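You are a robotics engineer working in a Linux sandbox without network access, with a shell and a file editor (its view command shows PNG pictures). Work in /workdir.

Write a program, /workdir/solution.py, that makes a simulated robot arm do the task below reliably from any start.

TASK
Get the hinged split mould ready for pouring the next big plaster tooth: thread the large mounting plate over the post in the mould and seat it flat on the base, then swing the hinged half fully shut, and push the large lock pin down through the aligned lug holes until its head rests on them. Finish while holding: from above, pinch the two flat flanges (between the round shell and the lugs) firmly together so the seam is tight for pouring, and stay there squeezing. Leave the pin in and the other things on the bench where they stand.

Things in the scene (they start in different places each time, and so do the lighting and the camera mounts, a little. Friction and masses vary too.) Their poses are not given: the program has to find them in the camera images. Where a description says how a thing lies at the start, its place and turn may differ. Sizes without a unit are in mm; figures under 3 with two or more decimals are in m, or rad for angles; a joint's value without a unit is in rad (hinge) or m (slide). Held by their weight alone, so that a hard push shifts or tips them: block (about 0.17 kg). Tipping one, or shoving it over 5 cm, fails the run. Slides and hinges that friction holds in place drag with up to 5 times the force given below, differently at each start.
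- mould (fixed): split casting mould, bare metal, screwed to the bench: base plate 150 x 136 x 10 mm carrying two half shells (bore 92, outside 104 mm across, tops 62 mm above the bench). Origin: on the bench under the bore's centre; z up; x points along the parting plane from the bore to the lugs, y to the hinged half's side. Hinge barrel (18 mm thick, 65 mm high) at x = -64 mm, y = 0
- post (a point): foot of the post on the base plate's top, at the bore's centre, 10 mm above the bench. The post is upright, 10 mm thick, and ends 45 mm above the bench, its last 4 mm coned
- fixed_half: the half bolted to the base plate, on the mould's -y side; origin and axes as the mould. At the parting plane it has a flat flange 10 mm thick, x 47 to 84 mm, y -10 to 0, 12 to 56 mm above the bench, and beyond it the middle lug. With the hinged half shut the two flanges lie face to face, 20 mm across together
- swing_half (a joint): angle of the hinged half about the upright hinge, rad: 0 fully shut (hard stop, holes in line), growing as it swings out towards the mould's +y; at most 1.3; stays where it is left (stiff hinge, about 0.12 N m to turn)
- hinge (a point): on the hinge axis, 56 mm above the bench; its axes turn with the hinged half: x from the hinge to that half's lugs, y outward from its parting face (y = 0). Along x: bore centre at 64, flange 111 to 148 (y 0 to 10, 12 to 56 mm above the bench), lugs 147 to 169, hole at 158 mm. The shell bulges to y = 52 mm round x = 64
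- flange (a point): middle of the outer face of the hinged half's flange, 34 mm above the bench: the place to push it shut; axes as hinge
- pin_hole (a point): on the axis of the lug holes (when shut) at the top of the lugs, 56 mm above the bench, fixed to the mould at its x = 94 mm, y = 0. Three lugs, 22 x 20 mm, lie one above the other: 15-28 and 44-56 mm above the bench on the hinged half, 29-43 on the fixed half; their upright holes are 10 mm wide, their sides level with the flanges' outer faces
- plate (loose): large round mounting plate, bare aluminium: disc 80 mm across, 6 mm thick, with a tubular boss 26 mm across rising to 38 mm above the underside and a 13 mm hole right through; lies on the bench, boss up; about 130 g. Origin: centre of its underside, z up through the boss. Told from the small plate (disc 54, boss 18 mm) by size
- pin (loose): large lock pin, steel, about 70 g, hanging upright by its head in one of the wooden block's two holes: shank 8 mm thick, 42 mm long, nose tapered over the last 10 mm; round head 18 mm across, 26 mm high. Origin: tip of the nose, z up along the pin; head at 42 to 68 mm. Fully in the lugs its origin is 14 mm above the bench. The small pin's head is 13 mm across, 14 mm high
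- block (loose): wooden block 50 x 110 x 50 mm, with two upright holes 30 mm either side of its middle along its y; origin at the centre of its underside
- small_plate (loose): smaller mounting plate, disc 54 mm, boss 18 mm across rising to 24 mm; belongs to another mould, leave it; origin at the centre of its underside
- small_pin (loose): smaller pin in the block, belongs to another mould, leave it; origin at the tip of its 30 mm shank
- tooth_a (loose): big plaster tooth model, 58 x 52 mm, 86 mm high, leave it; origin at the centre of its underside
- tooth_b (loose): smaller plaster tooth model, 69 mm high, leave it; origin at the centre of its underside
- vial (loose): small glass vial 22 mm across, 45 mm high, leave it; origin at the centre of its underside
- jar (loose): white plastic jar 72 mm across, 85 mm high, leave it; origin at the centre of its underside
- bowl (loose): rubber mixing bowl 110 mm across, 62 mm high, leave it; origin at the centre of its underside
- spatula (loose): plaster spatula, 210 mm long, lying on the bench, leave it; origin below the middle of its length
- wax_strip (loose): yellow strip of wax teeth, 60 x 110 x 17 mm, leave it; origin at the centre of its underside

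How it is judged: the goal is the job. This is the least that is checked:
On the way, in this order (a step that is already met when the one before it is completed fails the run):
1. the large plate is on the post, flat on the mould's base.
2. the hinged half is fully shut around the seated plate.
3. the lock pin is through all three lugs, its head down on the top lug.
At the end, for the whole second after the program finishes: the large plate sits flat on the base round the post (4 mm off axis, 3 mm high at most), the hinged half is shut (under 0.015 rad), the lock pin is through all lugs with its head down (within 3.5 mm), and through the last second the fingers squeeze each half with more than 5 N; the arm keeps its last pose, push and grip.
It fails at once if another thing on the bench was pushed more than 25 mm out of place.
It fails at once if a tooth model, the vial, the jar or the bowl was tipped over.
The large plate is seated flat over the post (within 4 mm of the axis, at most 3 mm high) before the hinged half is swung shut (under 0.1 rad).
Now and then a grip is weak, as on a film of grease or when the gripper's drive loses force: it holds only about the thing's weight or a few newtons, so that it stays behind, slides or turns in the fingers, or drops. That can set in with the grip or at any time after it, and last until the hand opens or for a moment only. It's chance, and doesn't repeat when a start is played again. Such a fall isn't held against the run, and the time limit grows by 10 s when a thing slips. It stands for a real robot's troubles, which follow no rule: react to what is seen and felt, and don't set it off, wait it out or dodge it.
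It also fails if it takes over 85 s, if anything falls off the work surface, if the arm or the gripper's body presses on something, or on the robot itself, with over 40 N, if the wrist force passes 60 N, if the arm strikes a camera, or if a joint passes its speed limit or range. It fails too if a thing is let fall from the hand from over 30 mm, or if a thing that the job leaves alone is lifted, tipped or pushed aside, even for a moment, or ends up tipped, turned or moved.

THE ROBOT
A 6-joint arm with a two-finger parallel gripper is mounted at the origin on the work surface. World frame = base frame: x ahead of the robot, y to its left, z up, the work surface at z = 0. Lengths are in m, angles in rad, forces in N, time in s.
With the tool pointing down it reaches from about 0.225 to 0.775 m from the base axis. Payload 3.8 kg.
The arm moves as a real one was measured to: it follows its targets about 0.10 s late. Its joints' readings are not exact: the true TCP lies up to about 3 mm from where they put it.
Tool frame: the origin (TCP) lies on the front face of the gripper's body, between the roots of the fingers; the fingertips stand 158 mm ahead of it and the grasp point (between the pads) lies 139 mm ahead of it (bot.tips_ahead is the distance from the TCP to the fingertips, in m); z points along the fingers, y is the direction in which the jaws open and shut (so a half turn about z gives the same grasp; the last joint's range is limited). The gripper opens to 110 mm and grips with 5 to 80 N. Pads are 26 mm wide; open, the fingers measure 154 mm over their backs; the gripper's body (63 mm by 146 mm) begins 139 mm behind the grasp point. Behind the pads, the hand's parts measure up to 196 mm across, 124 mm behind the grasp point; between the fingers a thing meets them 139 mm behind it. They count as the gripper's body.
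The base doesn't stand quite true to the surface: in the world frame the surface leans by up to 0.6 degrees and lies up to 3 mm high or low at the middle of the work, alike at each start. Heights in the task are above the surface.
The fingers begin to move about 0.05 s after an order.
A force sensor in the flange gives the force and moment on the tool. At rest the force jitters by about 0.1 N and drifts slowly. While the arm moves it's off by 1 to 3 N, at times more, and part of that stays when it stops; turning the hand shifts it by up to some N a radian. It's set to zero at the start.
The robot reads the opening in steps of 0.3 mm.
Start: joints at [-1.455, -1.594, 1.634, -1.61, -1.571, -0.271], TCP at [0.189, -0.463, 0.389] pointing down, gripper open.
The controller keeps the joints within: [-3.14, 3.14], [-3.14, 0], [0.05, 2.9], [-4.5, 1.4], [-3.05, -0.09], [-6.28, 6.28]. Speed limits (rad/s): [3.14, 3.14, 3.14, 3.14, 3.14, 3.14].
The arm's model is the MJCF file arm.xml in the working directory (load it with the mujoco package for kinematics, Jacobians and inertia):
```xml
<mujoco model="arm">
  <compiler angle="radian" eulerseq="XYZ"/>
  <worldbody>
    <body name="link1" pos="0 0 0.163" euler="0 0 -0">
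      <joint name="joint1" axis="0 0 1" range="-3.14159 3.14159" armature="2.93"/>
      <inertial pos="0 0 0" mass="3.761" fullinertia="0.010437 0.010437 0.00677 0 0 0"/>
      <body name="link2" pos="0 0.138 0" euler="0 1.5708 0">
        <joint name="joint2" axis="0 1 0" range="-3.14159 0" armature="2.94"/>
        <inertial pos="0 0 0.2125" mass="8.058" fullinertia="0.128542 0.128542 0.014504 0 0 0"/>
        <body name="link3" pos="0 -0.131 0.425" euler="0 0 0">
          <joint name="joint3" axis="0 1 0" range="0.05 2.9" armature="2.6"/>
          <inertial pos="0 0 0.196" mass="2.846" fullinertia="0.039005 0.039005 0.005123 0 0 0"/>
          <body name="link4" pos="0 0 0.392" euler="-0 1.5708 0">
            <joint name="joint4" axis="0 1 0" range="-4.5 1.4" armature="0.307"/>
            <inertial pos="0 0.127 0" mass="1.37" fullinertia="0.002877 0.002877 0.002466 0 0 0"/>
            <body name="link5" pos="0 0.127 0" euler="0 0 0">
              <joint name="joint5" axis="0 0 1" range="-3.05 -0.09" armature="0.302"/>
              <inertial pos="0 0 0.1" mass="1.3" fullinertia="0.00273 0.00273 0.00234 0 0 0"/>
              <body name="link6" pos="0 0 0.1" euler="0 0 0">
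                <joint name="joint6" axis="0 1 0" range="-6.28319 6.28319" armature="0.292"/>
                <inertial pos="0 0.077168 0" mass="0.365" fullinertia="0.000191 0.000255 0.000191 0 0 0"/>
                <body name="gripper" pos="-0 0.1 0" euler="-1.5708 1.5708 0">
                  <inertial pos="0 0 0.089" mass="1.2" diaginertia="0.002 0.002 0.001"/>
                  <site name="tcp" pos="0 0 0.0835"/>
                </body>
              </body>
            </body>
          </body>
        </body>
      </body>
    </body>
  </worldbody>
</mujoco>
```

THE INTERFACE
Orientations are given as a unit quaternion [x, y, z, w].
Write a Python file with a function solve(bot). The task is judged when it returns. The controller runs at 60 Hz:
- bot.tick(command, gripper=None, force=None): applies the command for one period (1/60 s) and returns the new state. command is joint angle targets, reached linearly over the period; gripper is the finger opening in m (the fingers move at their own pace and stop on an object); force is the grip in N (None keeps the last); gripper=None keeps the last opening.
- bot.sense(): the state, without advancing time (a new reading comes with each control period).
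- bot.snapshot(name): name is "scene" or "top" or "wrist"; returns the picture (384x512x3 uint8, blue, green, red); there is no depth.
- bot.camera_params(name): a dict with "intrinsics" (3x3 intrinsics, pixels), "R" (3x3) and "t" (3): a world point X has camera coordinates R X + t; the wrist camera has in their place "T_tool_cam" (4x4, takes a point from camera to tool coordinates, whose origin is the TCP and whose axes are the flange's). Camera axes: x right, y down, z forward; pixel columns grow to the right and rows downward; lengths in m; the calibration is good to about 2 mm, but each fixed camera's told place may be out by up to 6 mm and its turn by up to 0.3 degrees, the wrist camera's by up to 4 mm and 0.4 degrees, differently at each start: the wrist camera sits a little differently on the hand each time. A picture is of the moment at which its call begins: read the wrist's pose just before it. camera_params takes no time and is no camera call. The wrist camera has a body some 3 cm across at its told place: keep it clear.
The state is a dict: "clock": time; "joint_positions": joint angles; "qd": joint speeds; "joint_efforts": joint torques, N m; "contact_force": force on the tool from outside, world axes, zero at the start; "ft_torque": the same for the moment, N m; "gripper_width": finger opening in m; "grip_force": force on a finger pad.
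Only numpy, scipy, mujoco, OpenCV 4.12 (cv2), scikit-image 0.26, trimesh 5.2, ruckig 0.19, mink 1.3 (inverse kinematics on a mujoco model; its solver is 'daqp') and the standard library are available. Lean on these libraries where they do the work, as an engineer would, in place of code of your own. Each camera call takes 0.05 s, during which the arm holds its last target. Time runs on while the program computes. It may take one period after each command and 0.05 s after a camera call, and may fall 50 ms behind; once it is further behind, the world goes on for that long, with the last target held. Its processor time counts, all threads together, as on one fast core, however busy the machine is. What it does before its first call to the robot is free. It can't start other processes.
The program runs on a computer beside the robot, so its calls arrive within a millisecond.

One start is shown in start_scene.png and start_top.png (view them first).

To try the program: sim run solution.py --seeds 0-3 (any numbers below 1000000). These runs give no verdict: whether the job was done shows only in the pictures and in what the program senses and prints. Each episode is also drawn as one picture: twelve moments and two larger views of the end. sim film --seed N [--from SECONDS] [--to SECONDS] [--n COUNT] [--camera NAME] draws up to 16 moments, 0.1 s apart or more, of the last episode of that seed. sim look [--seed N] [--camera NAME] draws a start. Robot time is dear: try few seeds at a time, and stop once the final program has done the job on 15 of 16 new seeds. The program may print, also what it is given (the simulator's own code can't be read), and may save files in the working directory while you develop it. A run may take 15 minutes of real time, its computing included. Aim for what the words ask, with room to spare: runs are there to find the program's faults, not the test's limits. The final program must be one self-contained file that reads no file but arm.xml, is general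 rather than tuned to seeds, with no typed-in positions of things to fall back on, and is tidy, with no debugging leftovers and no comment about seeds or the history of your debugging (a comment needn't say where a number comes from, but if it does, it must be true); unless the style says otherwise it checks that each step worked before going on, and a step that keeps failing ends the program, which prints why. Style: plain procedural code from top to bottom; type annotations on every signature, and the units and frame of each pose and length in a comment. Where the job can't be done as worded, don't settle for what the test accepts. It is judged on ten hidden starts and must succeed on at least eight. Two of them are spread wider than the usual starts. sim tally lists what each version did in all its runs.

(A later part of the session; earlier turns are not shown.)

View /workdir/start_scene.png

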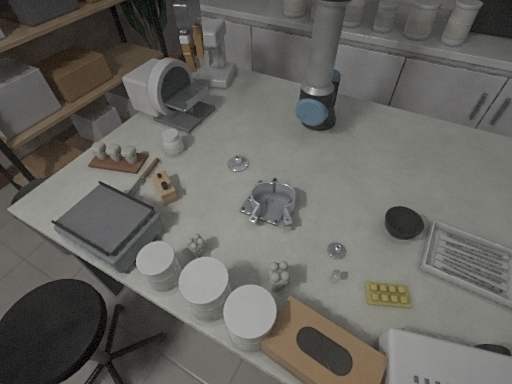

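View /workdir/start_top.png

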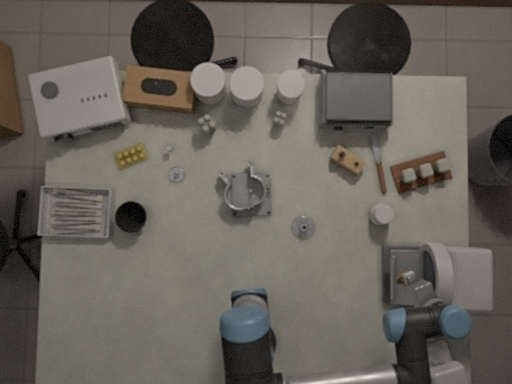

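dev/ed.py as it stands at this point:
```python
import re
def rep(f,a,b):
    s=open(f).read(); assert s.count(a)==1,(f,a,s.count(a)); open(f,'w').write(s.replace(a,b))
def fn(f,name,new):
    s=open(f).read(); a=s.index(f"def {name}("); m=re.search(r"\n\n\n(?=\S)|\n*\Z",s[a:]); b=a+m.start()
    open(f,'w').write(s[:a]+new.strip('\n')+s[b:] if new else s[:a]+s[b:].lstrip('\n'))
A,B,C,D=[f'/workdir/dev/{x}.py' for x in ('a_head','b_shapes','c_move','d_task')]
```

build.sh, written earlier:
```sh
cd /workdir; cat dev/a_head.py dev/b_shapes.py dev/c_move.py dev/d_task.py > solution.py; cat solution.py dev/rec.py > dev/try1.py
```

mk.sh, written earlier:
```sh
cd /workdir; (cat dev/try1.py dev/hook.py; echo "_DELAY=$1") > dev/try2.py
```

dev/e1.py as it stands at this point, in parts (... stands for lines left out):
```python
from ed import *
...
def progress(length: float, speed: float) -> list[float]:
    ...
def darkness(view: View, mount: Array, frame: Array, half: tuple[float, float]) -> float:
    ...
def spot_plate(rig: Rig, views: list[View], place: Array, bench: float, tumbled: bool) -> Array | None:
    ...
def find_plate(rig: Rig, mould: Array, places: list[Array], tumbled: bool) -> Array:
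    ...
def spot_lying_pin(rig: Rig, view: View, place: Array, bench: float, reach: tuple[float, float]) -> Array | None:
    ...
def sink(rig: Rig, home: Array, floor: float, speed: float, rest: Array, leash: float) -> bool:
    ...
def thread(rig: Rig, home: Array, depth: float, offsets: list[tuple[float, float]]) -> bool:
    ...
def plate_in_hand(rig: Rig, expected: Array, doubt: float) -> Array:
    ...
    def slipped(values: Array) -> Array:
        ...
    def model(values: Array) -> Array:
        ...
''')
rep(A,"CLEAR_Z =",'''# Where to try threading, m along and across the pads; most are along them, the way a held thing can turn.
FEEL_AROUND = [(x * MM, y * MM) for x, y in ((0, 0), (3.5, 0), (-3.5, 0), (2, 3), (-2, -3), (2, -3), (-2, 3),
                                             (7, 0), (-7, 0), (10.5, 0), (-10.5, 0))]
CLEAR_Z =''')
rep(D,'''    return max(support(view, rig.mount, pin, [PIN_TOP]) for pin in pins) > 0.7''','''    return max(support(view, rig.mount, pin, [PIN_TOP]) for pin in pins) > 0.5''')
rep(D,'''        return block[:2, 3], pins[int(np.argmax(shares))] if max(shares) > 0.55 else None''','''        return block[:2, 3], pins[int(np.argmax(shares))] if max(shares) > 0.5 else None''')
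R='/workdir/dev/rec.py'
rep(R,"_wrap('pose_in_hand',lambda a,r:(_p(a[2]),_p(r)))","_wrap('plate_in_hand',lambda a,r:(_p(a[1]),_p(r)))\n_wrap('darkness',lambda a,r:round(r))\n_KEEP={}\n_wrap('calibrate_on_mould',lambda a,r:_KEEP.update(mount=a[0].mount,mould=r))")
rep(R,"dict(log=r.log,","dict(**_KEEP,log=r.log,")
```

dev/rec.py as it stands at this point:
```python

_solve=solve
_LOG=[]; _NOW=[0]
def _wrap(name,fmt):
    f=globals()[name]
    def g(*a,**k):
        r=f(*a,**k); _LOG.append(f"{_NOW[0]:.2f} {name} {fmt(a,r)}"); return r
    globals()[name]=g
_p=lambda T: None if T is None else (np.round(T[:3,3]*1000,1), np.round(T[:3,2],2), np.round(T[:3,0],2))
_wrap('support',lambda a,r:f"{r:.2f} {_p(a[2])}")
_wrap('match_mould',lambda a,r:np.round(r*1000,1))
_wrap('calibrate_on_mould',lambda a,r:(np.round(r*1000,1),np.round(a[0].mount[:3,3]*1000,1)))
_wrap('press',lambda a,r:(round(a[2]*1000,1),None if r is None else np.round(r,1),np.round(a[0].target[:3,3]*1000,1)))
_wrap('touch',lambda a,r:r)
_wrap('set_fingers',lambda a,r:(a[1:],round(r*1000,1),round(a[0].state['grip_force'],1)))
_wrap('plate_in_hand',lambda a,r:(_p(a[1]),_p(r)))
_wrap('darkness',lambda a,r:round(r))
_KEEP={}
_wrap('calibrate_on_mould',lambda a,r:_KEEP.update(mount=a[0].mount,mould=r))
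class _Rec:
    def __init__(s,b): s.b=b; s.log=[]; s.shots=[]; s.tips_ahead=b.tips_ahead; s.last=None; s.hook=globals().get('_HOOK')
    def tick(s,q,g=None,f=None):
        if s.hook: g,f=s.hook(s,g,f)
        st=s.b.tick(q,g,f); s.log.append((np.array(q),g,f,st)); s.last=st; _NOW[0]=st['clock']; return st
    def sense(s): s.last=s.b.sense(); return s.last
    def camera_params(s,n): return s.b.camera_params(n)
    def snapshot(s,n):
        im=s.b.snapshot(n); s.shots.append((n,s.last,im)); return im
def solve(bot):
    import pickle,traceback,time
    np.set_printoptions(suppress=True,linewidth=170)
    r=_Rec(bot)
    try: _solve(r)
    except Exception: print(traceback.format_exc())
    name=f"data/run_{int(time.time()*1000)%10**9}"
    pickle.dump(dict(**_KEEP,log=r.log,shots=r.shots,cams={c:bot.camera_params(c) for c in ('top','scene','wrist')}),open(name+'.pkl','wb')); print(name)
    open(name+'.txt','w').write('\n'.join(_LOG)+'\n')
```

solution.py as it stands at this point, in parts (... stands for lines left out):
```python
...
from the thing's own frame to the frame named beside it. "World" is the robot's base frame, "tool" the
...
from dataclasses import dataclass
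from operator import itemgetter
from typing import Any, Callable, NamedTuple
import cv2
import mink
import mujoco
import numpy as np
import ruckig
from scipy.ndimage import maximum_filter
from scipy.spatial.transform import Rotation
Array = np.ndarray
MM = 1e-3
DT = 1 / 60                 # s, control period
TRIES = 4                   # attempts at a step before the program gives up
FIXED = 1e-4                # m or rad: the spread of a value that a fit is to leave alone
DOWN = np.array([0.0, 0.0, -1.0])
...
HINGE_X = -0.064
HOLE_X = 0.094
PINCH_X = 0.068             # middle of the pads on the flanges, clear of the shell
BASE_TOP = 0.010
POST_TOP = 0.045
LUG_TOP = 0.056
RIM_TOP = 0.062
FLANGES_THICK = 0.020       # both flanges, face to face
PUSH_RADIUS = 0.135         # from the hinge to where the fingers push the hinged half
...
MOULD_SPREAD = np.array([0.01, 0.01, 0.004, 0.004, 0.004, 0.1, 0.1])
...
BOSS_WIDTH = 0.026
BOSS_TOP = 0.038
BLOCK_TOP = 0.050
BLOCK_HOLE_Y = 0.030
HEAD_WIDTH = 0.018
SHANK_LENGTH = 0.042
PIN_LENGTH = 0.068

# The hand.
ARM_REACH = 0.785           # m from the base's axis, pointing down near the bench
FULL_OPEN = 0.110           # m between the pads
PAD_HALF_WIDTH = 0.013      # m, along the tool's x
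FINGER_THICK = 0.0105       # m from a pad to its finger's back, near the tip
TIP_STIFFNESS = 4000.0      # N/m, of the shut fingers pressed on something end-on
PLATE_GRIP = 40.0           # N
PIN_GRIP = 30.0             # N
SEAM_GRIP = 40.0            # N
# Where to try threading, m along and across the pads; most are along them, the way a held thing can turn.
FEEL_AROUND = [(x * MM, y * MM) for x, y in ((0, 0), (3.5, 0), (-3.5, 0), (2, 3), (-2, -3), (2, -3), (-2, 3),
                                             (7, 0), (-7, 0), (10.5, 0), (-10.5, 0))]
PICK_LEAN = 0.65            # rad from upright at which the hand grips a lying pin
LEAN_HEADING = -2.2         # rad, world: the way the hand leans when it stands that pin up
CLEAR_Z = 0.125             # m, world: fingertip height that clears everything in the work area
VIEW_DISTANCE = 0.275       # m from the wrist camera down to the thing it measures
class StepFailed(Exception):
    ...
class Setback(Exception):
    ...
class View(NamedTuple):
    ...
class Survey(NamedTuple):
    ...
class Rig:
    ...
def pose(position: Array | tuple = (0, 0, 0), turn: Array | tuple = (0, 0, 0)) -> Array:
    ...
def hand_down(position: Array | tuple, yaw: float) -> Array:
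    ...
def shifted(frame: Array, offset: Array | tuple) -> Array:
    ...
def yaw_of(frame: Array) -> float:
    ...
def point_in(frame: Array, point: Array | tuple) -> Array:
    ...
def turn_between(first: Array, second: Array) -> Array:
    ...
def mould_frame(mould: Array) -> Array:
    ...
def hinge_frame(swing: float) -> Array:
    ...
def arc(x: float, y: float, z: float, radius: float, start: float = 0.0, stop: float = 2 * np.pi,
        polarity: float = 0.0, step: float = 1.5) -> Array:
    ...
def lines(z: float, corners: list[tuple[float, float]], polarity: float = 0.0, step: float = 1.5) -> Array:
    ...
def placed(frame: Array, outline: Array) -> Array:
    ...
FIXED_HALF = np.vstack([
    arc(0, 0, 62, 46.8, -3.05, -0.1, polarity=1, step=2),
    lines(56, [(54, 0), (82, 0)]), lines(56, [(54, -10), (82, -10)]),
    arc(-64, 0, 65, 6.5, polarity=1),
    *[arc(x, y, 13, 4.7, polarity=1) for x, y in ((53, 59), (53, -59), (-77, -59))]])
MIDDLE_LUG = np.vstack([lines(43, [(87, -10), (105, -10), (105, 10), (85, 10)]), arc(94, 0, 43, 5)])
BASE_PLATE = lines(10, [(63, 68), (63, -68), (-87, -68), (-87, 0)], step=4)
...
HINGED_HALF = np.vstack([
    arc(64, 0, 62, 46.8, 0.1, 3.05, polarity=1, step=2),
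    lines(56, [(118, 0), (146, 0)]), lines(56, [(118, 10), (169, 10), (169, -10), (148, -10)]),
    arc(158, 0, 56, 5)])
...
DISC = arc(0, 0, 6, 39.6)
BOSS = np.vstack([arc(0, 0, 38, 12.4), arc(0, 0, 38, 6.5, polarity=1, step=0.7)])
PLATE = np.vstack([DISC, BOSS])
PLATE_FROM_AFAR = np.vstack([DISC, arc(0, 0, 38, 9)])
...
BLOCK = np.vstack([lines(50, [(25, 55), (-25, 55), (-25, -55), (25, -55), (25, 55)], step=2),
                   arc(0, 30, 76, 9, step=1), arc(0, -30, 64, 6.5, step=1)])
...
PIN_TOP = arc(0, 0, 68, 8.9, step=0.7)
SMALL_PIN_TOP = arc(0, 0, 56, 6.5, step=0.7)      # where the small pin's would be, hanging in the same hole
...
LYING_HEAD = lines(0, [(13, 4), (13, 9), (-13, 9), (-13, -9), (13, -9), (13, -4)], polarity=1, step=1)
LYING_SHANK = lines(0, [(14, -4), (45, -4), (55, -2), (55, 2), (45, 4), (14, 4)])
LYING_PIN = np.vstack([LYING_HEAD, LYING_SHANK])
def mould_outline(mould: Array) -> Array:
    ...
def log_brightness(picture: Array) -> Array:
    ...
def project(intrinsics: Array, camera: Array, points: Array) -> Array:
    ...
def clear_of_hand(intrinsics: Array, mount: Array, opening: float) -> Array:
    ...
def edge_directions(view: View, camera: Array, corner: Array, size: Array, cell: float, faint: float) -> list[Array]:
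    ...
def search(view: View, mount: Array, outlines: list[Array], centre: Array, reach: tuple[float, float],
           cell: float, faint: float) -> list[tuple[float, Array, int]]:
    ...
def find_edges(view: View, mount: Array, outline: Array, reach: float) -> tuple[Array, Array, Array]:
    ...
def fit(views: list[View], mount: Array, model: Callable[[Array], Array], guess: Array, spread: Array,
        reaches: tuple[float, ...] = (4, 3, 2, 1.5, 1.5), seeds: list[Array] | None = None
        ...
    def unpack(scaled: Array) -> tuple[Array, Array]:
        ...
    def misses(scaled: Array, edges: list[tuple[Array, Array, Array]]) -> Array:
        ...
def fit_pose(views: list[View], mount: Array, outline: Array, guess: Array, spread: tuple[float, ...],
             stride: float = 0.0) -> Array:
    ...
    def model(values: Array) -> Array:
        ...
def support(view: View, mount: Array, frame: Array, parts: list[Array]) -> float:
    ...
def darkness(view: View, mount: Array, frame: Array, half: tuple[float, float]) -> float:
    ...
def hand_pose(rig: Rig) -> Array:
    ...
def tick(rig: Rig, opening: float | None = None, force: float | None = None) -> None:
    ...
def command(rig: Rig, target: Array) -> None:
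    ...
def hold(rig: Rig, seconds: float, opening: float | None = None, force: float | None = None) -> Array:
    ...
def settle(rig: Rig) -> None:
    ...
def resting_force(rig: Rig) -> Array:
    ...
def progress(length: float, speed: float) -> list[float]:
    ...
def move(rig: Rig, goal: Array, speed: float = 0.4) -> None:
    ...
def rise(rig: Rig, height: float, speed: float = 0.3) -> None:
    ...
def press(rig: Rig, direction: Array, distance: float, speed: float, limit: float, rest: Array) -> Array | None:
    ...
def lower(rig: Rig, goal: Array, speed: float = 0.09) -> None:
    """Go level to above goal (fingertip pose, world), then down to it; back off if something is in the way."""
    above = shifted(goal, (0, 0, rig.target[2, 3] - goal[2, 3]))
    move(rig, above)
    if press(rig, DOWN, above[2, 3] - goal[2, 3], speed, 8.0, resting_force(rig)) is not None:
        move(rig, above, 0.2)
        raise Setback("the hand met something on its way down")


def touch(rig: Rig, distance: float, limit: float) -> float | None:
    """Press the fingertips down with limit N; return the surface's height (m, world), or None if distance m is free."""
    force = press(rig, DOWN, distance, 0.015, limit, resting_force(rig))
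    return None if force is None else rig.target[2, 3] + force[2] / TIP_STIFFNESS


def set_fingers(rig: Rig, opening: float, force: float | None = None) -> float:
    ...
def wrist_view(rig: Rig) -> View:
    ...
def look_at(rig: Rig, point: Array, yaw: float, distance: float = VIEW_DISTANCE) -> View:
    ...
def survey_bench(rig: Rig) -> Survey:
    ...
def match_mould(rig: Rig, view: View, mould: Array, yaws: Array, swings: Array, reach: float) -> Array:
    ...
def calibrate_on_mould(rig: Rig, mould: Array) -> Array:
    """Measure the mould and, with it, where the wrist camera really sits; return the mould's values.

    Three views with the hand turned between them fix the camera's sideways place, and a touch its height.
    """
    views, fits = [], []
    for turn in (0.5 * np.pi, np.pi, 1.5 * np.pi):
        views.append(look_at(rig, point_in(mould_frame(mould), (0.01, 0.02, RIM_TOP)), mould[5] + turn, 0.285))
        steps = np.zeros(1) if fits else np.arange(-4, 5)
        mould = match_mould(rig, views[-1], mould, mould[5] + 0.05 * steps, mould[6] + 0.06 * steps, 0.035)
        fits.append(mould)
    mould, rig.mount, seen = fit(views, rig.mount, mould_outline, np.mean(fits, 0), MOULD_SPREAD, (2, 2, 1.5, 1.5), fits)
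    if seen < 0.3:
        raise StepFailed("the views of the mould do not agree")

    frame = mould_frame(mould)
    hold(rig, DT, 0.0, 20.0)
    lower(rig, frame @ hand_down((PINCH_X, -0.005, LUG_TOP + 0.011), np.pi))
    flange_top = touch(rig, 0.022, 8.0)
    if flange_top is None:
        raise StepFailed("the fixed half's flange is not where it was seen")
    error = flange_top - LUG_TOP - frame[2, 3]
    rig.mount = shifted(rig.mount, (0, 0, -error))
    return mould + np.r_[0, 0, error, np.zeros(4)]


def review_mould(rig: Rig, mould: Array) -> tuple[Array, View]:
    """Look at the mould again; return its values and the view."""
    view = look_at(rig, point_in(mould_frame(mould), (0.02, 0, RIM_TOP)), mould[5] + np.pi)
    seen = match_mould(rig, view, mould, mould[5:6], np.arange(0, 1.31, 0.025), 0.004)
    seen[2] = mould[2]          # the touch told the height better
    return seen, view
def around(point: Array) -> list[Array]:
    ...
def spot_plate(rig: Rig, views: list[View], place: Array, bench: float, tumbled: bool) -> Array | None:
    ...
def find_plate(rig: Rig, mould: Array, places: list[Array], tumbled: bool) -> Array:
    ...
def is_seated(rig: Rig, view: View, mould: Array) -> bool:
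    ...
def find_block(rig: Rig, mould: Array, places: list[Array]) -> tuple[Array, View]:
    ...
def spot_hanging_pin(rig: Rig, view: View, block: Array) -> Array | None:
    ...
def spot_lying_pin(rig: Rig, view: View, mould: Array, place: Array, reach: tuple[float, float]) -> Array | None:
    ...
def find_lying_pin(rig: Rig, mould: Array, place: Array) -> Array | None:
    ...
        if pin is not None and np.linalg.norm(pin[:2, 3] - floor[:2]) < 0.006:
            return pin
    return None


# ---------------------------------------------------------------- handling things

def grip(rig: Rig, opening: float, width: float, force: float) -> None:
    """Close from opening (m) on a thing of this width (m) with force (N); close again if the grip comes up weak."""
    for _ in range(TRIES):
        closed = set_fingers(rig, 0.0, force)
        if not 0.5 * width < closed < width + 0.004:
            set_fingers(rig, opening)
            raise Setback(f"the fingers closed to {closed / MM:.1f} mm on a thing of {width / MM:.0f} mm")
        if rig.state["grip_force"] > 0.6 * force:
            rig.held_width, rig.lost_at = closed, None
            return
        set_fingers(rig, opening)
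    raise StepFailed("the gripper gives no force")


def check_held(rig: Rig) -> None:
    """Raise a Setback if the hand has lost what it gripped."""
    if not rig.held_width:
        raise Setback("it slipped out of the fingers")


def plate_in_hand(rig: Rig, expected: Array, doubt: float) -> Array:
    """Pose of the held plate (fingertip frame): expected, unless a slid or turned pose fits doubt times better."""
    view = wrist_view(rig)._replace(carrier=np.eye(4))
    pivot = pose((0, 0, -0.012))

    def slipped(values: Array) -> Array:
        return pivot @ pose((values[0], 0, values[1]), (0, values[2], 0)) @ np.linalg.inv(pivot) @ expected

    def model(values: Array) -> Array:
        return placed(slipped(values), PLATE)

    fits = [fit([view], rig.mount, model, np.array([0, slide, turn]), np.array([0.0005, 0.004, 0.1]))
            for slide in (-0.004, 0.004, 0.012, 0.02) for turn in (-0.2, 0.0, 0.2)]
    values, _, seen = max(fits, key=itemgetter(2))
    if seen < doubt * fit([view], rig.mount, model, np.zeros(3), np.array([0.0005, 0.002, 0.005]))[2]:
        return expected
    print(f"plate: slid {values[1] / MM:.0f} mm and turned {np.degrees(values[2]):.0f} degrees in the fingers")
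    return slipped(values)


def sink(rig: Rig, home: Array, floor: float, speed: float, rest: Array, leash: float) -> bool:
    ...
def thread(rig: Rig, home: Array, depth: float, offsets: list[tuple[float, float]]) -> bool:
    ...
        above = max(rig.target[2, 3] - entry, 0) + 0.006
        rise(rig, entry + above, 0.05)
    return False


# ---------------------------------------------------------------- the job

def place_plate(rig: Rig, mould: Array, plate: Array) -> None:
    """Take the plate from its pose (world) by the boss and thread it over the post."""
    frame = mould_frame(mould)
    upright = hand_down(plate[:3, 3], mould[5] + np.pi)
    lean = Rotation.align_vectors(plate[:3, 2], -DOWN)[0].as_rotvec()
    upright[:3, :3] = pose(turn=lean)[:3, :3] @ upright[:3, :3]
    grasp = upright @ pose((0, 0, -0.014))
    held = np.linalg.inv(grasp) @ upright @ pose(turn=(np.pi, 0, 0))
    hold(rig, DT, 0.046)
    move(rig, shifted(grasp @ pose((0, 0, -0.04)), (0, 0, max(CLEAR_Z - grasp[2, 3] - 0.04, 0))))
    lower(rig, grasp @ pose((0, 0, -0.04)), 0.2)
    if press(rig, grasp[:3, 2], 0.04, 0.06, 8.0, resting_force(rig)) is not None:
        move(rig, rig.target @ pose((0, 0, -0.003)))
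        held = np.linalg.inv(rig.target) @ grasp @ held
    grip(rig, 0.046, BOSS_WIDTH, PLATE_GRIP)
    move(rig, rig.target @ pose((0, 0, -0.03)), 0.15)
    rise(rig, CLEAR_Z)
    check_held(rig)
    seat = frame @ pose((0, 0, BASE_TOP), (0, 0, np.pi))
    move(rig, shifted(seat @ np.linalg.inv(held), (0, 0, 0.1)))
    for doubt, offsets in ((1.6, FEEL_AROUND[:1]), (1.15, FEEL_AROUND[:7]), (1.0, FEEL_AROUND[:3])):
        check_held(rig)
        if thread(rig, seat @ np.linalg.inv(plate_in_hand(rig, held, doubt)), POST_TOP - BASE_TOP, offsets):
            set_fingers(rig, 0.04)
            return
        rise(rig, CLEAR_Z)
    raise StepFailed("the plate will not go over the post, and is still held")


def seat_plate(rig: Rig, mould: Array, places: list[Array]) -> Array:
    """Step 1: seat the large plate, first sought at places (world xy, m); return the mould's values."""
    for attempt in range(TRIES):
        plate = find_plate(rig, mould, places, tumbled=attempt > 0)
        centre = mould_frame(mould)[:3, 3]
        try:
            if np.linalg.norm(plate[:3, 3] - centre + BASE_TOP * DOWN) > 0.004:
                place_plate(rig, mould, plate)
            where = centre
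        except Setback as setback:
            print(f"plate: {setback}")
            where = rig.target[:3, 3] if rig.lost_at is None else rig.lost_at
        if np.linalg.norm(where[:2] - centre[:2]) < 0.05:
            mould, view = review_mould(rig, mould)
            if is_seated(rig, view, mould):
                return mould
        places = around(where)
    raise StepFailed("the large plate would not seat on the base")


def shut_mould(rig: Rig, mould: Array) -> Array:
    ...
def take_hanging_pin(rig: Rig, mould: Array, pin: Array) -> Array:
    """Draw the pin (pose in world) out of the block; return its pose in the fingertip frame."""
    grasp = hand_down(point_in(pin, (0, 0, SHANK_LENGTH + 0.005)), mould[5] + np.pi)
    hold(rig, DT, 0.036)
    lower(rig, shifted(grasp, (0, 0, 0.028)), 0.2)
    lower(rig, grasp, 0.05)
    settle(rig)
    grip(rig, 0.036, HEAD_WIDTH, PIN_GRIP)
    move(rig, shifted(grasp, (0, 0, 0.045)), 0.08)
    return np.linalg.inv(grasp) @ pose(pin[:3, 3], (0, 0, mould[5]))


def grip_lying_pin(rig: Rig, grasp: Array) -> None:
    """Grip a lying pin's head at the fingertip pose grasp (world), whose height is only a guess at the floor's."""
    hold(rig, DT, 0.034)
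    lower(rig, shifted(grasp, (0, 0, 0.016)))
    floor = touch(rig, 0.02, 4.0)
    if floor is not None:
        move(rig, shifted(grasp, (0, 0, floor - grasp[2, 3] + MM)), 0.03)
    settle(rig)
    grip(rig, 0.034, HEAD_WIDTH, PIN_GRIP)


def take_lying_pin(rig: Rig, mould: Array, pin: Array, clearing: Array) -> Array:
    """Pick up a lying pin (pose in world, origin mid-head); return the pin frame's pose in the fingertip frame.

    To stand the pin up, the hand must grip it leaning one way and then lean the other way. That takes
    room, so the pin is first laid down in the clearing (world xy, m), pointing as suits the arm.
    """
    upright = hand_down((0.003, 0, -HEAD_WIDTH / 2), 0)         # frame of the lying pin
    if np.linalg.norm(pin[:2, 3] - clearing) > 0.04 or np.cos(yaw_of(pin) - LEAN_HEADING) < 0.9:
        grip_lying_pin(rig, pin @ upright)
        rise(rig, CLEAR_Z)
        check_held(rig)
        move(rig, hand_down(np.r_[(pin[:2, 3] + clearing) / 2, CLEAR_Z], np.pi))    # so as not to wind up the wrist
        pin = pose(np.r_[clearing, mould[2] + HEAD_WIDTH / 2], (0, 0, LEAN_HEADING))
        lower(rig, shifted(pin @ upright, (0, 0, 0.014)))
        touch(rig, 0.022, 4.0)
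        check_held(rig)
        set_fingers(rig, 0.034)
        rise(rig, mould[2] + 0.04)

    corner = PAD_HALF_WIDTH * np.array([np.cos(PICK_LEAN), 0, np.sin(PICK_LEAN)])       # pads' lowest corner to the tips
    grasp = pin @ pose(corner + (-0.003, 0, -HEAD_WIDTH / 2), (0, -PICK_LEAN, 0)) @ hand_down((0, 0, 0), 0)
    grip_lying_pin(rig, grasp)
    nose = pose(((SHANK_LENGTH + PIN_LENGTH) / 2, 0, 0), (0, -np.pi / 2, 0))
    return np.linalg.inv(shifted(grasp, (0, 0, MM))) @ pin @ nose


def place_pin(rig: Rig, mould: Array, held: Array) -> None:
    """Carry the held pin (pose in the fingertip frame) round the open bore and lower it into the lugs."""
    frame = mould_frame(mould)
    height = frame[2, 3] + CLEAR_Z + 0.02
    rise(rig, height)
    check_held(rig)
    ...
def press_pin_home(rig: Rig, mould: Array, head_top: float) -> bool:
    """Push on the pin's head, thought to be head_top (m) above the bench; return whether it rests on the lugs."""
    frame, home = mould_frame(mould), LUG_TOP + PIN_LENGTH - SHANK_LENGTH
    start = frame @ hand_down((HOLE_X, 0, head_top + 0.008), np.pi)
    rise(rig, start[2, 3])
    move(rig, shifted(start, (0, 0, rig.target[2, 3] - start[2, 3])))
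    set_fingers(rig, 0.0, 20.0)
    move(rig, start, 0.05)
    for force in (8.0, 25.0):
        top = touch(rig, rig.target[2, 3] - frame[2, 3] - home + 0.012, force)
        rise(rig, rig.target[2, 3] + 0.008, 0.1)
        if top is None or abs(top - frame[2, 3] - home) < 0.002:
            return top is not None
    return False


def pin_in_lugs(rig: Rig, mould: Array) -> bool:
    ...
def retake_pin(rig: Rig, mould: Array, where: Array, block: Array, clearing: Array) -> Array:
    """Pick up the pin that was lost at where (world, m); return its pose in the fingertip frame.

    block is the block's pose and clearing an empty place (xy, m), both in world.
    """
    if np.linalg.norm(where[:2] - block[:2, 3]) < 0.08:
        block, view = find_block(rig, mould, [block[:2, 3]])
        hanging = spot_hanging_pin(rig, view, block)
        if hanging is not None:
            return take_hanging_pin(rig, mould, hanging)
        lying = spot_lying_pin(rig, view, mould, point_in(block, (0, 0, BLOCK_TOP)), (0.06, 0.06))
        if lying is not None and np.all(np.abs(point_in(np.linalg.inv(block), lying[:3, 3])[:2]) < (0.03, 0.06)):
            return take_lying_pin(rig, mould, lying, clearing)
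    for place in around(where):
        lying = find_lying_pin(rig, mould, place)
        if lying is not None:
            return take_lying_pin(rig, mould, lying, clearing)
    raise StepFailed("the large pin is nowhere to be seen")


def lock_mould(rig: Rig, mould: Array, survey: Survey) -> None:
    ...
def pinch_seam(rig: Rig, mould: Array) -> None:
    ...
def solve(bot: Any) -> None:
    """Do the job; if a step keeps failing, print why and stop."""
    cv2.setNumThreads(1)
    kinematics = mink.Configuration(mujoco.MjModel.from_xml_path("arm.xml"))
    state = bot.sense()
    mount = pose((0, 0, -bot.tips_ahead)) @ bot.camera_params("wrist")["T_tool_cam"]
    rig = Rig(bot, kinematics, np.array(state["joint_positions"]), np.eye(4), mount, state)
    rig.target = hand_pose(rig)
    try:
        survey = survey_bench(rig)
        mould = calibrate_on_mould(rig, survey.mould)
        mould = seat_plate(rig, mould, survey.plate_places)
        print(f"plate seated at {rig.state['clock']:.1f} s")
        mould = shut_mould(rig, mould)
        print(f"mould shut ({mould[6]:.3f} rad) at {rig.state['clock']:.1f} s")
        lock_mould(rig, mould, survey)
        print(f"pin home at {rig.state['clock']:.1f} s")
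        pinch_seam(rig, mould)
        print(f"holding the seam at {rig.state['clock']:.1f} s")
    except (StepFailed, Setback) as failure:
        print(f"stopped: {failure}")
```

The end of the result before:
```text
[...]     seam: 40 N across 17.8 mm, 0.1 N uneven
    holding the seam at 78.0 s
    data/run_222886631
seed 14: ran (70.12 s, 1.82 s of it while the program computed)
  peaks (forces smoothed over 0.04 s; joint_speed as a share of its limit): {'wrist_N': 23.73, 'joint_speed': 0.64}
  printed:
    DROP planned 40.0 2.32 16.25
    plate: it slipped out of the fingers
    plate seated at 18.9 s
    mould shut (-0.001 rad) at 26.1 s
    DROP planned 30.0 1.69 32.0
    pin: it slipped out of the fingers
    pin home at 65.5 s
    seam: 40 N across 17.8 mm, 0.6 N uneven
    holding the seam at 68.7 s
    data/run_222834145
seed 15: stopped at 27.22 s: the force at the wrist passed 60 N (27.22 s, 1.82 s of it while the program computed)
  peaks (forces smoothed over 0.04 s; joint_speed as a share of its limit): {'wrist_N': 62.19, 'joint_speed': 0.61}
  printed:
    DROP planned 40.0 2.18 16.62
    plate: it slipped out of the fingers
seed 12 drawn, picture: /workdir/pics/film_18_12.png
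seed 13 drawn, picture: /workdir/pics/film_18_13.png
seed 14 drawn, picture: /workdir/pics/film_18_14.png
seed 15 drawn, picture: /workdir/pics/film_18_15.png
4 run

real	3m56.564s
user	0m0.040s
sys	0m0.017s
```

```bash
cd /workdir; for r in 222904688 222886631 222834145; do echo; awk '$1>14' data/run_$r.txt | grep -v -e support -e darkness | sed 's/np.float64//; s/array//g' | cut -c1-150; done; sim film --seed 15 --from 16.4 --to 27.2 --n 16 --camera wrist
```

View /workdir/pics/film_18_15.png

```text

14.82 press (40.0, None, ([ 454.5, -362.2,   15.4]))
15.03 set_fingers ((0.0, 40.0), 22.4, 40.0)
17.71 plate_in_hand ((([ 0., -0., 14.]), ([ 0., -0., -1.]), ([ 1.,  0., -0.])), (([-7.4, -0. , 30.9]), ([ 0.28, -0.  , -0.96]), ([0.96, 0.  , 0.28])))
19.93 press ((23.0), None, ([538.3,  85.9,  81.1]))
21.28 match_mould [ 537.3   86.6    1.9    7.9   -2.7 -135.6  712.7]
26.48 press ((40.8), None, ([536.9, 103.9,  78.9]))
27.45 press (40.0, ([-2.1,  0.9,  8.2]), ([544.2, 119.6,  48.7]))
27.83 set_fingers ((0.0, 40.0), 21.9, 40.0)
29.78 match_mould [ 537.3   86.7    2.     8.6   -1.7 -135.1  729.1]
35.08 press ((41.7), None, ([538. , 104.3,  78.5]))
36.13 press (40.0, ([-1.5, -1.4,  7.9]), ([544. , 121.5,  44.7]))
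36.57 set_fingers ((0.0, 40.0), 19.6, 40.0)
38.47 plate_in_hand ((([ 0. ,  0. , 18.6]), ([ 0., -0., -1.]), ([1., 0., 0.])), (([ 0. ,  0. , 18.6]), ([ 0., -0., -1.]), ([1., 0., 0.])))
40.29 press ((23.0), None, ([537.1,  86.2,  68. ]))
41.19 press ((11.0), None, ([537.1,  86.2,  57. ]))
42.04 press ((23.0), None, ([537.1,  86.2,  34. ]))
42.34 press ((7.0), ([-0.5,  1.2,  5.9]), ([537.1,  86.2,  32.3]))
42.64 set_fingers ((0.04,), 39.7, 0.0)
43.83 match_mould [ 537.2   86.7    2.2    9.8   -1.7 -134.4  738.3]
46.23 press ((76.0), None, ([568.8, 192.6,  39.4]))
49.05 press (12.0, ([ 1.9, 14.3, -1.5]), ([609.4,  94.5,  39.4]))
50.68 match_mould [ 537.2   86.5    1.5    8.8   -1.8 -134.1    1.5]
54.27 press ((38.3), None, ([ 625.4, -339.3,   85.1]))
55.23 press ((28.0), None, ([ 625.4, -339.3,   57.1]))
55.50 set_fingers ((0.0, 30.0), 12.6, 30.0)
63.43 press ((92.8), None, ([ 628. , -167.7,   17.2]))
65.00 press (20.0, ([-2.1,  1.1,  3.3]), ([ 628. , -167.7,   -1.3]))
65.00 touch -0.0005002172657434612
65.52 set_fingers ((0.0, 30.0), 13.2, 30.0)
70.15 press ((109.6), None, ([ 388.2, -142.4,   15.4]))
71.48 press (22.0, ([-1.5,  0.8,  6.8]), ([ 388.2, -142.4,    0.7]))
71.48 touch 0.0023985248910289485
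71.78 set_fingers ((0.034,), 33.8, 0.0)
73.83 press ((16.1), None, ([ 385.7, -145.9,   25.3]))
75.52 press (20.0, None, ([ 385.7, -145.9,    5.3]))
75.52 touch None
75.77 set_fingers ((0.0, 30.0), 13.2, 30.2)
80.78 press ((23.0), None, ([630.3,  73.5, 108.1]))
81.68 press ((11.0), None, ([630.3,  73.5,  97.1]))
82.53 press ((30.0), ([1.8, 4.2, 2.3]), ([630.3,  73.5,  72.9]))
83.12 press ((6.1), None, ([630.6,  74.2,  67.1]))
83.35 press ((7.0), ([2.4, 4.2, 1.2]), ([630.6,  74.2,  66.1]))
84.10 press ((6.3), ([1.4, 1.1, 4.9]), ([630.9,  74.8,  62. ]))
84.45 set_fingers ((0.036,), 35.9, 0.8)
86.33 set_fingers ((0.0, 20.0), 0.5, 0.0)
87.67 press ((22.9), ([-1.1, -0.6,  8.2]), ([630.2,  73.4,  79.5]))
87.67 touch 0.08156635352165009
88.27 set_fingers ((0.04,), 39.7, 0.0)
89.90 press ((66.1), None, ([604.4,  76.9,  21.4]))
90.30 set_fingers ((0.0, 12.0), 19.3, 12.0)
90.92 set_fingers ((0.0, 40.0), 17.8, 40.0)

14.77 press (40.0, None, ([479.1, 411.2,  14.9]))
14.97 set_fingers ((0.0, 40.0), 22.4, 40.0)
17.50 plate_in_hand ((([ 0.,  0., 14.]), ([ 0., -0., -1.]), ([1., 0., 0.])), (([-4.9,  0. , 36.3]), ([ 0.16, -0.  , -0.99]), ([0.99, 0.  , 0.16])))
19.44 press ((23.0), None, ([525.8,  16.5,  86.1]))
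20.68 match_mould [ 525.3   16.8    1.6   -1.1   -5.1 -368.3  545.9]
22.99 press ((77.3), None, ([592.5,  89.7,  39.4]))
25.54 press (12.0, ([ 5.5, 13.2, -1.7]), ([597.1,   7.7,  39.4]))
27.18 match_mould [ 525.1   16.6    0.8   -1.2   -4.6 -369.    -1.1]
30.50 press ((40.6), None, ([ 542.1, -323.8,   84.2]))
31.48 press ((28.0), None, ([ 542.1, -323.8,   56.2]))
31.82 set_fingers ((0.0, 30.0), 12.6, 30.3)
40.05 press ((92.6), None, ([639.1,  79.3,  17.4]))
41.62 press (20.0, ([-0.5, -0.5,  5.4]), ([639.1,  79.3,  -1.1]))
41.62 touch 0.00026636213389913095
42.17 set_fingers ((0.0, 30.0), 13.2, 30.0)
48.38 press ((92.5), None, ([638.8,  78.5,  17.5]))
49.93 press (20.0, ([-1.7,  1. ,  4.1]), ([638.8,  78.5,  -0.9]))
49.93 touch 0.00012843586133383746
50.47 set_fingers ((0.0, 30.0), 13.2, 30.0)
55.25 press ((109.6), None, ([560.2, 237.6,  15.4]))
56.53 press (22.0, ([-1.9,  1. ,  7.2]), ([560.2, 237.6,   1.5]))
56.53 touch 0.00327982924604264
56.83 set_fingers ((0.034,), 33.8, 0.0)
58.92 press ((16.1), None, ([557.7, 234.1,  25.3]))
60.58 press (20.0, None, ([557.7, 234.1,   5.3]))
60.58 touch None
60.85 set_fingers ((0.0, 30.0), 13.2, 30.3)
65.65 press ((23.0), None, ([612.6, -17. , 108.1]))
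66.55 press ((11.0), None, ([612.6, -17. ,  97.1]))
67.28 press ((30.0), ([2. , 4.5, 0.9]), ([612.6, -17. ,  76.9]))
67.85 press ((10.0), ([1.3, 4.8, 1. ]), ([612.9, -16.4,  70.3]))
68.37 press ((3.4), None, ([613.1, -15.6,  67.1]))
68.93 press ((7.0), ([-0.2,  3.6,  3.7]), ([613.1, -15.6,  62.1]))
69.37 press ((2.2), ([-0.9,  1.6,  5.2]), ([613.1, -15.1,  61.6]))
69.72 set_fingers ((0.036,), 35.9, 0.9)
71.82 set_fingers ((0.0, 20.0), 0.5, 0.0)
73.13 press ((22.5), ([-2. , -0.1,  8.1]), ([612.5, -17.1,  79.4]))
73.13 touch 0.08138526473148082
74.65 press ((15.9), ([-4. ,  0.9, 24.8]), ([612.5, -17.1,  76.7]))
74.65 touch 0.08293440608526428
75.25 set_fingers ((0.04,), 39.7, 0.0)
76.85 press ((63.3), None, ([588.3,  -7.8,  21.4]))
77.25 set_fingers ((0.0, 12.0), 19.3, 12.0)
77.83 set_fingers ((0.0, 40.0), 17.8, 40.0)

14.12 set_fingers ((0.0, 40.0), 22.4, 40.0)
16.09 plate_in_hand ((([ 0.,  0., 14.]), ([-0., -0., -1.]), ([ 1., -0.,  0.])), (([ 0.,  0., 14.]), ([-0., -0., -1.]), ([ 1., -0.,  0.])))
17.82 press ((23.0), None, ([494.3, -25. ,  63.1]))
18.94 match_mould [494.9 -24.6   2.7   1.8  -1.7 196.4 882. ]
21.40 press ((75.0), None, ([471.9,  93.3,  39.1]))
24.48 press (12.0, ([-2.9, 13.9,  0.7]), ([560.4,   6.8,  39.1]))
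26.10 match_mould [494.6 -24.9   1.6   3.4  -1.6 194.1  -1.2]
29.26 press ((37.7), None, ([ 646.3, -145. ,   84.4]))
30.23 press ((28.0), None, ([ 646.3, -145. ,   56.4]))
30.56 set_fingers ((0.0, 30.0), 12.6, 30.1)
38.34 press ((92.9), None, ([566.8,  46.2,  17.1]))
39.86 press (20.0, ([1.1, 0.5, 4.7]), ([566.8,  46.2,  -0.5]))
39.86 touch 0.0006799442938580924
40.62 set_fingers ((0.0, 30.0), 13.2, 30.0)
45.02 press ((109.9), None, ([368.2, 217.6,  15.1]))
46.24 press (22.0, ([-0.9, -1.6,  6.1]), ([368.2, 217.6,   2.4]))
46.24 touch 0.003910470278700778
46.54 set_fingers ((0.034,), 33.8, 0.0)
48.61 press ((16.1), None, ([365.7, 214.1,  25. ]))
50.29 press (20.0, None, ([365.7, 214.1,   5. ]))
50.29 touch None
50.61 set_fingers ((0.0, 30.0), 13.4, 30.5)
55.56 press ((23.0), None, ([586.9,  -6.9, 107.7]))
56.16 press ((11.0), ([-0.3,  0.2,  6.2]), ([586.9,  -6.9, 101.1]))
57.23 press ((3.0), None, ([584.8,  -9.7, 107.7]))
57.79 press ((11.0), ([-0.3,  0.4,  6. ]), ([584.8,  -9.7, 101.4]))
58.91 press ((3.0), None, ([588.9,  -4.1, 107.7]))
59.81 press ((11.0), None, ([588.9,  -4.1,  96.7]))
60.86 press ((30.0), None, ([588.9,  -4.1,  66.7]))
61.42 press ((7.0), ([-2. ,  1. ,  4.8]), ([588.9,  -4.1,  61.7]))
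61.81 press ((2.1), ([-0.7,  0.1,  5.2]), ([588.6,  -3.9,  61.4]))
62.16 set_fingers ((0.036,), 35.9, 0.9)
63.99 set_fingers ((0.0, 20.0), 0.5, 0.0)
65.28 press ((22.7), ([-0.9,  0.5,  8.1]), ([586.8,  -7. ,  79.5]))
65.28 touch 0.08155373898366827
65.88 set_fingers ((0.04,), 39.7, 0.0)
67.53 press ((66.4), None, ([561.3, -12. ,  21.1]))
67.89 set_fingers ((0.0, 12.0), 19.3, 12.0)
68.51 set_fingers ((0.0, 40.0), 17.8, 40.0)
picture: /workdir/pics/part_0_15.png
```

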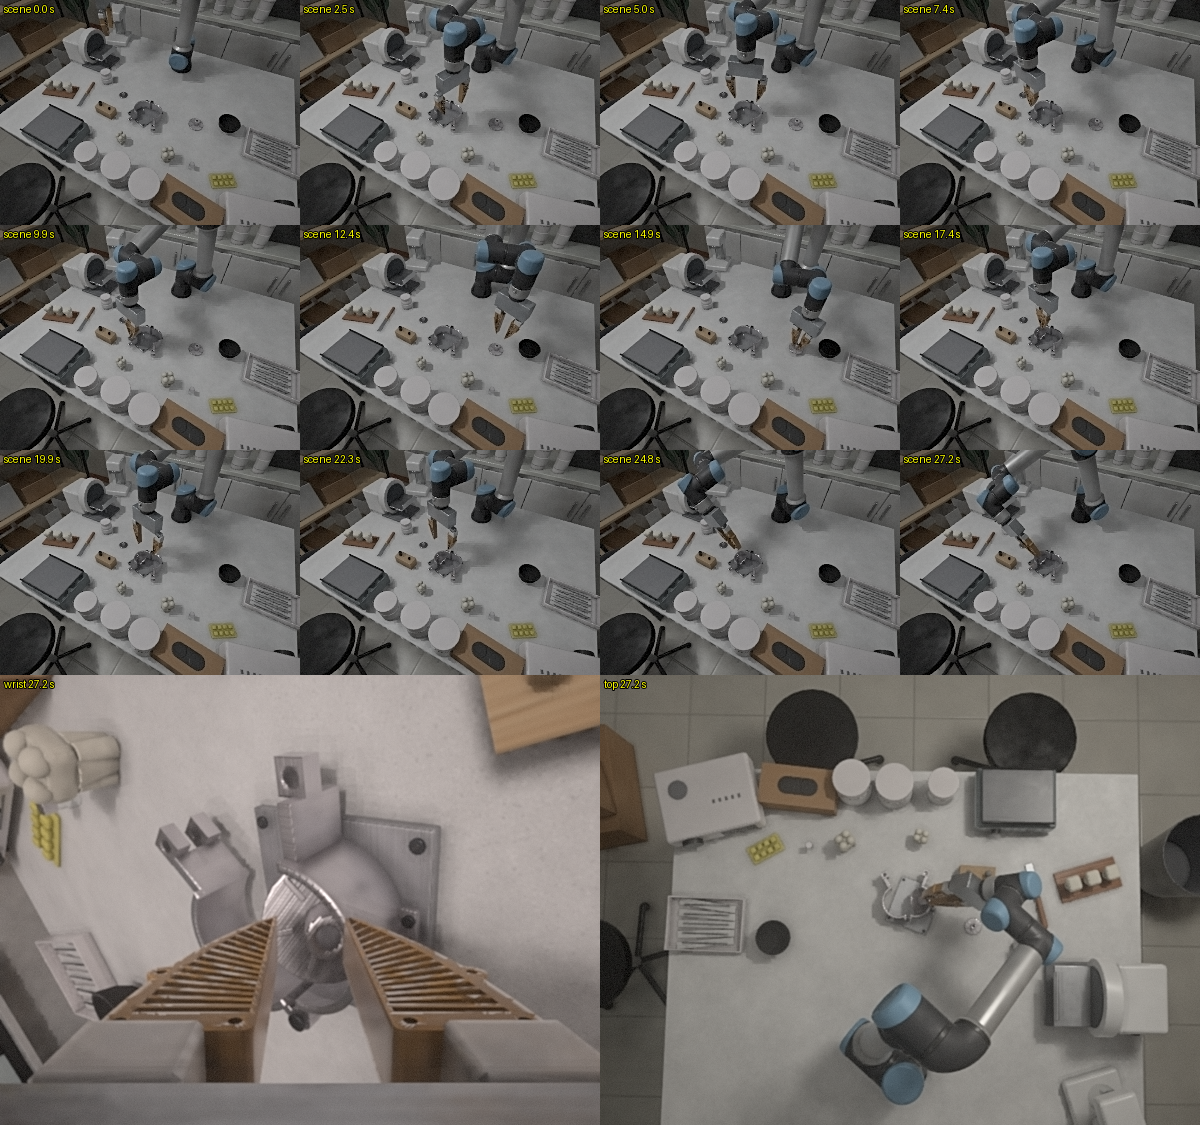

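```bash
cd /workdir; cat > dev/e8.py <<'E'
from ed import *
fn(D,'grip','''
def grip(rig: Rig, opening: float, width: float, force: float) -> None:
    """Close from opening (m) on a thing of this width (m) with force (N); close again if the grip comes up weak."""
    for _ in range(TRIES):
        rest = resting_force(rig)
        closed = set_fingers(rig, 0.0, 10.0)        # gently at first, in case a finger meets something fixed
        if not 0.6 * width < closed < width + 0.004 or np.linalg.norm(rig.state["contact_force"] - rest) > 12:
            set_fingers(rig, opening)
            raise Setback(f"the fingers did not close on it cleanly ({closed / MM:.1f} mm)")
        closed = set_fingers(rig, 0.0, force)
        if rig.state["grip_force"] > 0.6 * force:
            rig.held_width, rig.lost_at = closed, None
            return
        set_fingers(rig, opening)
    raise StepFailed("the gripper gives no force")
''')
rep(D,"    view = wrist_view(rig)._replace(carrier=np.eye(4))\n","    view = wrist_view(rig)._replace(carrier=np.eye(4))\n    check_held(rig)\n")
rep(C,'''        move(rig, above, 0.2)
        raise Setback("the hand met something on its way down")
''','''        move(rig, above, 0.2)
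        raise (StepFailed if rig.held_width else Setback)("the hand met something on its way down")


def lower_gently(rig: Rig, goal: Array, last: float) -> None:
    """Lower the hand to goal (fingertip pose, world), or to just above what it meets in the last stretch (m)."""
    lower(rig, shifted(goal, (0, 0, last)), 0.15)
    if press(rig, DOWN, last, 0.03, 4.0, resting_force(rig)) is not None:
        move(rig, shifted(rig.target, (0, 0, 1.5 * MM)))
''')
fn(D,'place_plate','''
def lay_plate_flat(rig: Rig, mould: Array, plate: Array, clearing: Array) -> None:
    """Lift a plate that fell askew (pose in world) by the sides of its boss; set it down in the clearing (xy, m)."""
    boss = point_in(plate, (0, 0, 0.027))
    lean_way = np.arctan2(plate[1, 2], plate[0, 2])
    grasp = hand_down(boss + 0.009 * DOWN, lean_way if np.cos(lean_way) < 0 else lean_way + np.pi)
    hold(rig, DT, 0.038)
    lower_gently(rig, grasp, 0.03)
    grip(rig, 0.038, BOSS_WIDTH, PLATE_GRIP)
    held = np.linalg.inv(rig.target) @ plate
    rise(rig, CLEAR_Z + 0.02, 0.15)
    check_held(rig)
    level = Rotation.align_vectors(-DOWN, plate[:3, 2])[0].as_rotvec()
    flat = pose(turn=level) @ plate
    flat[:3, 3] = np.r_[clearing, mould[2] - 0.006]
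    lower_gently(rig, flat @ np.linalg.inv(held), 0.03)
    check_held(rig)
    set_fingers(rig, 0.046)


def place_plate(rig: Rig, mould: Array, plate: Array) -> None:
    """Take the plate, lying level at this pose (world), by the boss and thread it over the post."""
    grasp = hand_down(point_in(plate, (0, 0, 0.014)), mould[5] + np.pi)
    hold(rig, DT, 0.046)
    lower(rig, shifted(grasp, (0, 0, BOSS_TOP - 0.006)), 0.2)
    lower(rig, grasp, 0.06)
    grip(rig, 0.046, BOSS_WIDTH, PLATE_GRIP)
    held = np.linalg.inv(grasp) @ pose(plate[:3, 3], (0, 0, mould[5]))
    rise(rig, CLEAR_Z, 0.2)
    check_held(rig)
    seat = shifted(mould_frame(mould), (0, 0, BASE_TOP))
    move(rig, shifted(seat @ np.linalg.inv(held), (0, 0, 0.1)))
    for doubt, offsets in ((1.6, FEEL_AROUND[:1]), (1.15, FEEL_AROUND[:7]), (1.0, FEEL_AROUND[:3])):
        if thread(rig, seat @ np.linalg.inv(plate_in_hand(rig, held, doubt)), POST_TOP - BASE_TOP, offsets):
            set_fingers(rig, 0.04)
            return
        rise(rig, CLEAR_Z)
    raise StepFailed("the plate will not go over the post, and is still held")
''')
fn(D,'seat_plate','''
def seat_plate(rig: Rig, mould: Array, survey: Survey) -> Array:
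    """Step 1: seat the large plate flat round the post; return the mould's values."""
    places, tumbled = survey.plate_places, False
    for _ in range(TRIES + 1):
        plate = find_plate(rig, mould, places, tumbled)
        centre = mould_frame(mould)[:3, 3]
        try:
            if plate[2, 2] < np.cos(0.1):
                lay_plate_flat(rig, mould, plate, survey.clearing)
                where, tumbled = survey.clearing, False
            else:
                place_plate(rig, mould, plate)
                where, tumbled = centre, True
        except Setback as setback:
            print(f"plate: {setback}")
            where, tumbled = plate[:3, 3] if rig.lost_at is None else rig.lost_at, True
            rig.lost_at = None
        if np.linalg.norm(where[:2] - centre[:2]) < 0.12:
            mould, view = review_mould(rig, mould)
            if is_seated(rig, view, mould):
                return mould
        places = around(where)
    raise StepFailed("the large plate would not seat on the base")
''')
rep(D,"seat_plate(rig, mould, survey.plate_places)","seat_plate(rig, mould, survey)")
fn(D,'grip_lying_pin','')
fn(D,'take_lying_pin','''
def take_lying_pin(rig: Rig, mould: Array, pin: Array, clearing: Array) -> Array:
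    """Pick up a lying pin (pose in world, origin mid-head); return the pin frame's pose in the fingertip frame.

    To stand the pin up, the hand must grip it leaning one way and then lean the other way. That takes
    room, so the pin is first laid down in the clearing (world xy, m), pointing as suits the arm.
    """
    upright = hand_down((0.003, 0, -HEAD_WIDTH / 2), 0)                 # fingertip poses in the lying pin's frame
    leaning = pose((0.006, 0, -0.004), (0, -PICK_LEAN, 0)) @ hand_down((0, 0, 0), 0)
    hold(rig, DT, 0.034)
    if np.linalg.norm(pin[:2, 3] - clearing) > 0.04 or np.cos(yaw_of(pin) - LEAN_HEADING) < 0.9:
        lower_gently(rig, pin @ upright, 0.016)
        grip(rig, 0.034, HEAD_WIDTH, PIN_GRIP)
        rise(rig, CLEAR_Z)
        check_held(rig)
        if np.cos(yaw_of(pin) - LEAN_HEADING) < 0:                      # turn the way that does not wind up the wrist
            move(rig, hand_down(np.r_[(pin[:2, 3] + clearing) / 2, CLEAR_Z], np.pi))
        pin = pose(np.r_[clearing, mould[2] + HEAD_WIDTH / 2], (0, 0, LEAN_HEADING))
        lower_gently(rig, shifted(pin @ upright, (0, 0, -0.004)), 0.018)
        check_held(rig)
        set_fingers(rig, 0.034)
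        rise(rig, mould[2] + 0.035)
    lower_gently(rig, pin @ leaning, 0.012)
    grip(rig, 0.034, HEAD_WIDTH, PIN_GRIP)
    nose = pose(((SHANK_LENGTH + PIN_LENGTH) / 2, 0, 0), (0, -np.pi / 2, 0))
    return np.linalg.inv(rig.target) @ pin @ nose
''')
rep(A,"PAD_HALF_WIDTH = 0.013      # m, along the tool's x\n","")
rep(D,"    lower(rig, grasp, 0.05)\n    settle(rig)\n","    lower(rig, grasp, 0.05)\n")
rep(D,"if top is None or abs(top - frame[2, 3] - home) < 0.002:","if top is None or -0.005 < top - frame[2, 3] - home < 0.001:")
rep(D,'''    frame = mould_frame(mould)
    hold(rig, DT, 0.0, 20.0)
    lower(rig, frame @ hand_down((PINCH_X, -0.005, LUG_TOP + 0.011), np.pi))
    flange_top = touch(rig, 0.022, 8.0)
    if flange_top is None:
        raise StepFailed("the fixed half's flange is not where it was seen")
    error = flange_top - LUG_TOP - frame[2, 3]
    rig.mount = shifted(rig.mount, (0, 0, -error))
    return mould + np.r_[0, 0, error, np.zeros(4)]
''','''    frame = mould_frame(mould)
    above_flange = frame @ hand_down((PINCH_X, -0.005, LUG_TOP + 0.012), np.pi)
    hold(rig, DT, 0.0, 20.0)
    move(rig, shifted(above_flange, (0, 0, 0.04)))
    for _ in range(TRIES):
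        move(rig, above_flange, 0.15)
        flange_top = touch(rig, 0.022, 8.0)
        if flange_top is not None and abs(error := flange_top - LUG_TOP - frame[2, 3]) < 0.009:
            rig.mount = shifted(rig.mount, (0, 0, -error))
            return mould + np.r_[0, 0, error, np.zeros(4)]
    raise StepFailed("the fixed half's flange is not felt where it was seen")
''')
R='/workdir/dev/rec.py'
rep(R,"_wrap('touch',","""_press=press
def press(rig,d,dist,speed,limit,rest):
    n=len(rig.bot.log); r=_press(rig,d,dist,speed,limit,rest)
    _LOG[-1]+=f" v={speed} lim={limit} peak={max(np.linalg.norm(l[3]['contact_force']-rest) for l in rig.bot.log[n:]):.1f}"; return r
_wrap('touch',""")
rep(R,"    name=f\"data","    r.snapshot('top'); r.snapshot('scene')\n    name=f\"data")
E
(cd dev; python e8.py); sh dev/build.sh; python - <<'E'
import sys; sys.path.insert(0,'/workdir'); import os; os.chdir('/workdir')
from solution import *
np.set_printoptions(precision=3,suppress=True)
g=hand_down((0,0,.014),.3+np.pi); print(np.linalg.inv(g)@pose((0,0,0),(0,0,.3)))
E
sh dev/mk.sh "{40.0:(1.65,2.15)}"; time sim run dev/try2.py --seeds 15,25,44,45
```

```text
[[-1.     0.     0.    -0.   ]
 [ 0.     1.     0.    -0.   ]
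 [ 0.     0.    -1.     0.014]
 [ 0.     0.     0.     1.   ]]
seed 15: ran (54.52 s, 1.58 s of it while the program computed)
  peaks (forces smoothed over 0.04 s; joint_speed as a share of its limit): {'wrist_N': 24.16, 'joint_speed': 0.61}
  printed:
    DROP planned 40.0 1.78 15.94
    plate: it slipped out of the fingers
    plate seated at 28.9 s
    mould shut (-0.002 rad) at 36.0 s
    pin home at 50.1 s
    seam: 40 N across 17.8 mm, 0.1 N uneven
    holding the seam at 53.0 s
    data/run_223151702
seed 25: ran (42.56 s, 1.36 s of it while the program computed)
  peaks (forces smoothed over 0.04 s; joint_speed as a share of its limit): {'wrist_N': 26.98, 'joint_speed': 0.62}
  printed:
    DROP planned 40.0 1.76 15.28
    plate: it slipped out of the fingers
    plate seated at 18.4 s
    mould shut (-0.001 rad) at 24.6 s
    pin home at 38.1 s
    seam: 40 N across 17.8 mm, 1.0 N uneven
    holding the seam at 41.0 s
    data/run_223075922
seed 44: ran (39.43 s, 8.28 s of it while the program computed)
  peaks (forces smoothed over 0.04 s; joint_speed as a share of its limit): {'wrist_N': 11.16, 'joint_speed': 0.62}
  printed:
    DROP planned 40.0 1.85 15.87
    plate: it slipped out of the fingers
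    stopped: the large plate is nowhere to be seen
    data/run_223079429
seed 45: ran (40.31 s, 9.11 s of it while the program computed)
  peaks (forces smoothed over 0.04 s; joint_speed as a share of its limit): {'wrist_N': 10.83, 'joint_speed': 0.61}
  printed:
    DROP planned 40.0 1.73 15.77
    plate: it slipped out of the fingers
    stopped: the large plate is nowhere to be seen
    data/run_223082934
seed 15 drawn, picture: /workdir/pics/film_22_15.png
seed 25 drawn, picture: /workdir/pics/film_22_25.png
seed 44 drawn, picture: /workdir/pics/film_22_44.png
seed 45 drawn, picture: /workdir/pics/film_22_45.png
4 run

real	2m30.487s
user	0m0.056s
sys	0m0.000s
```

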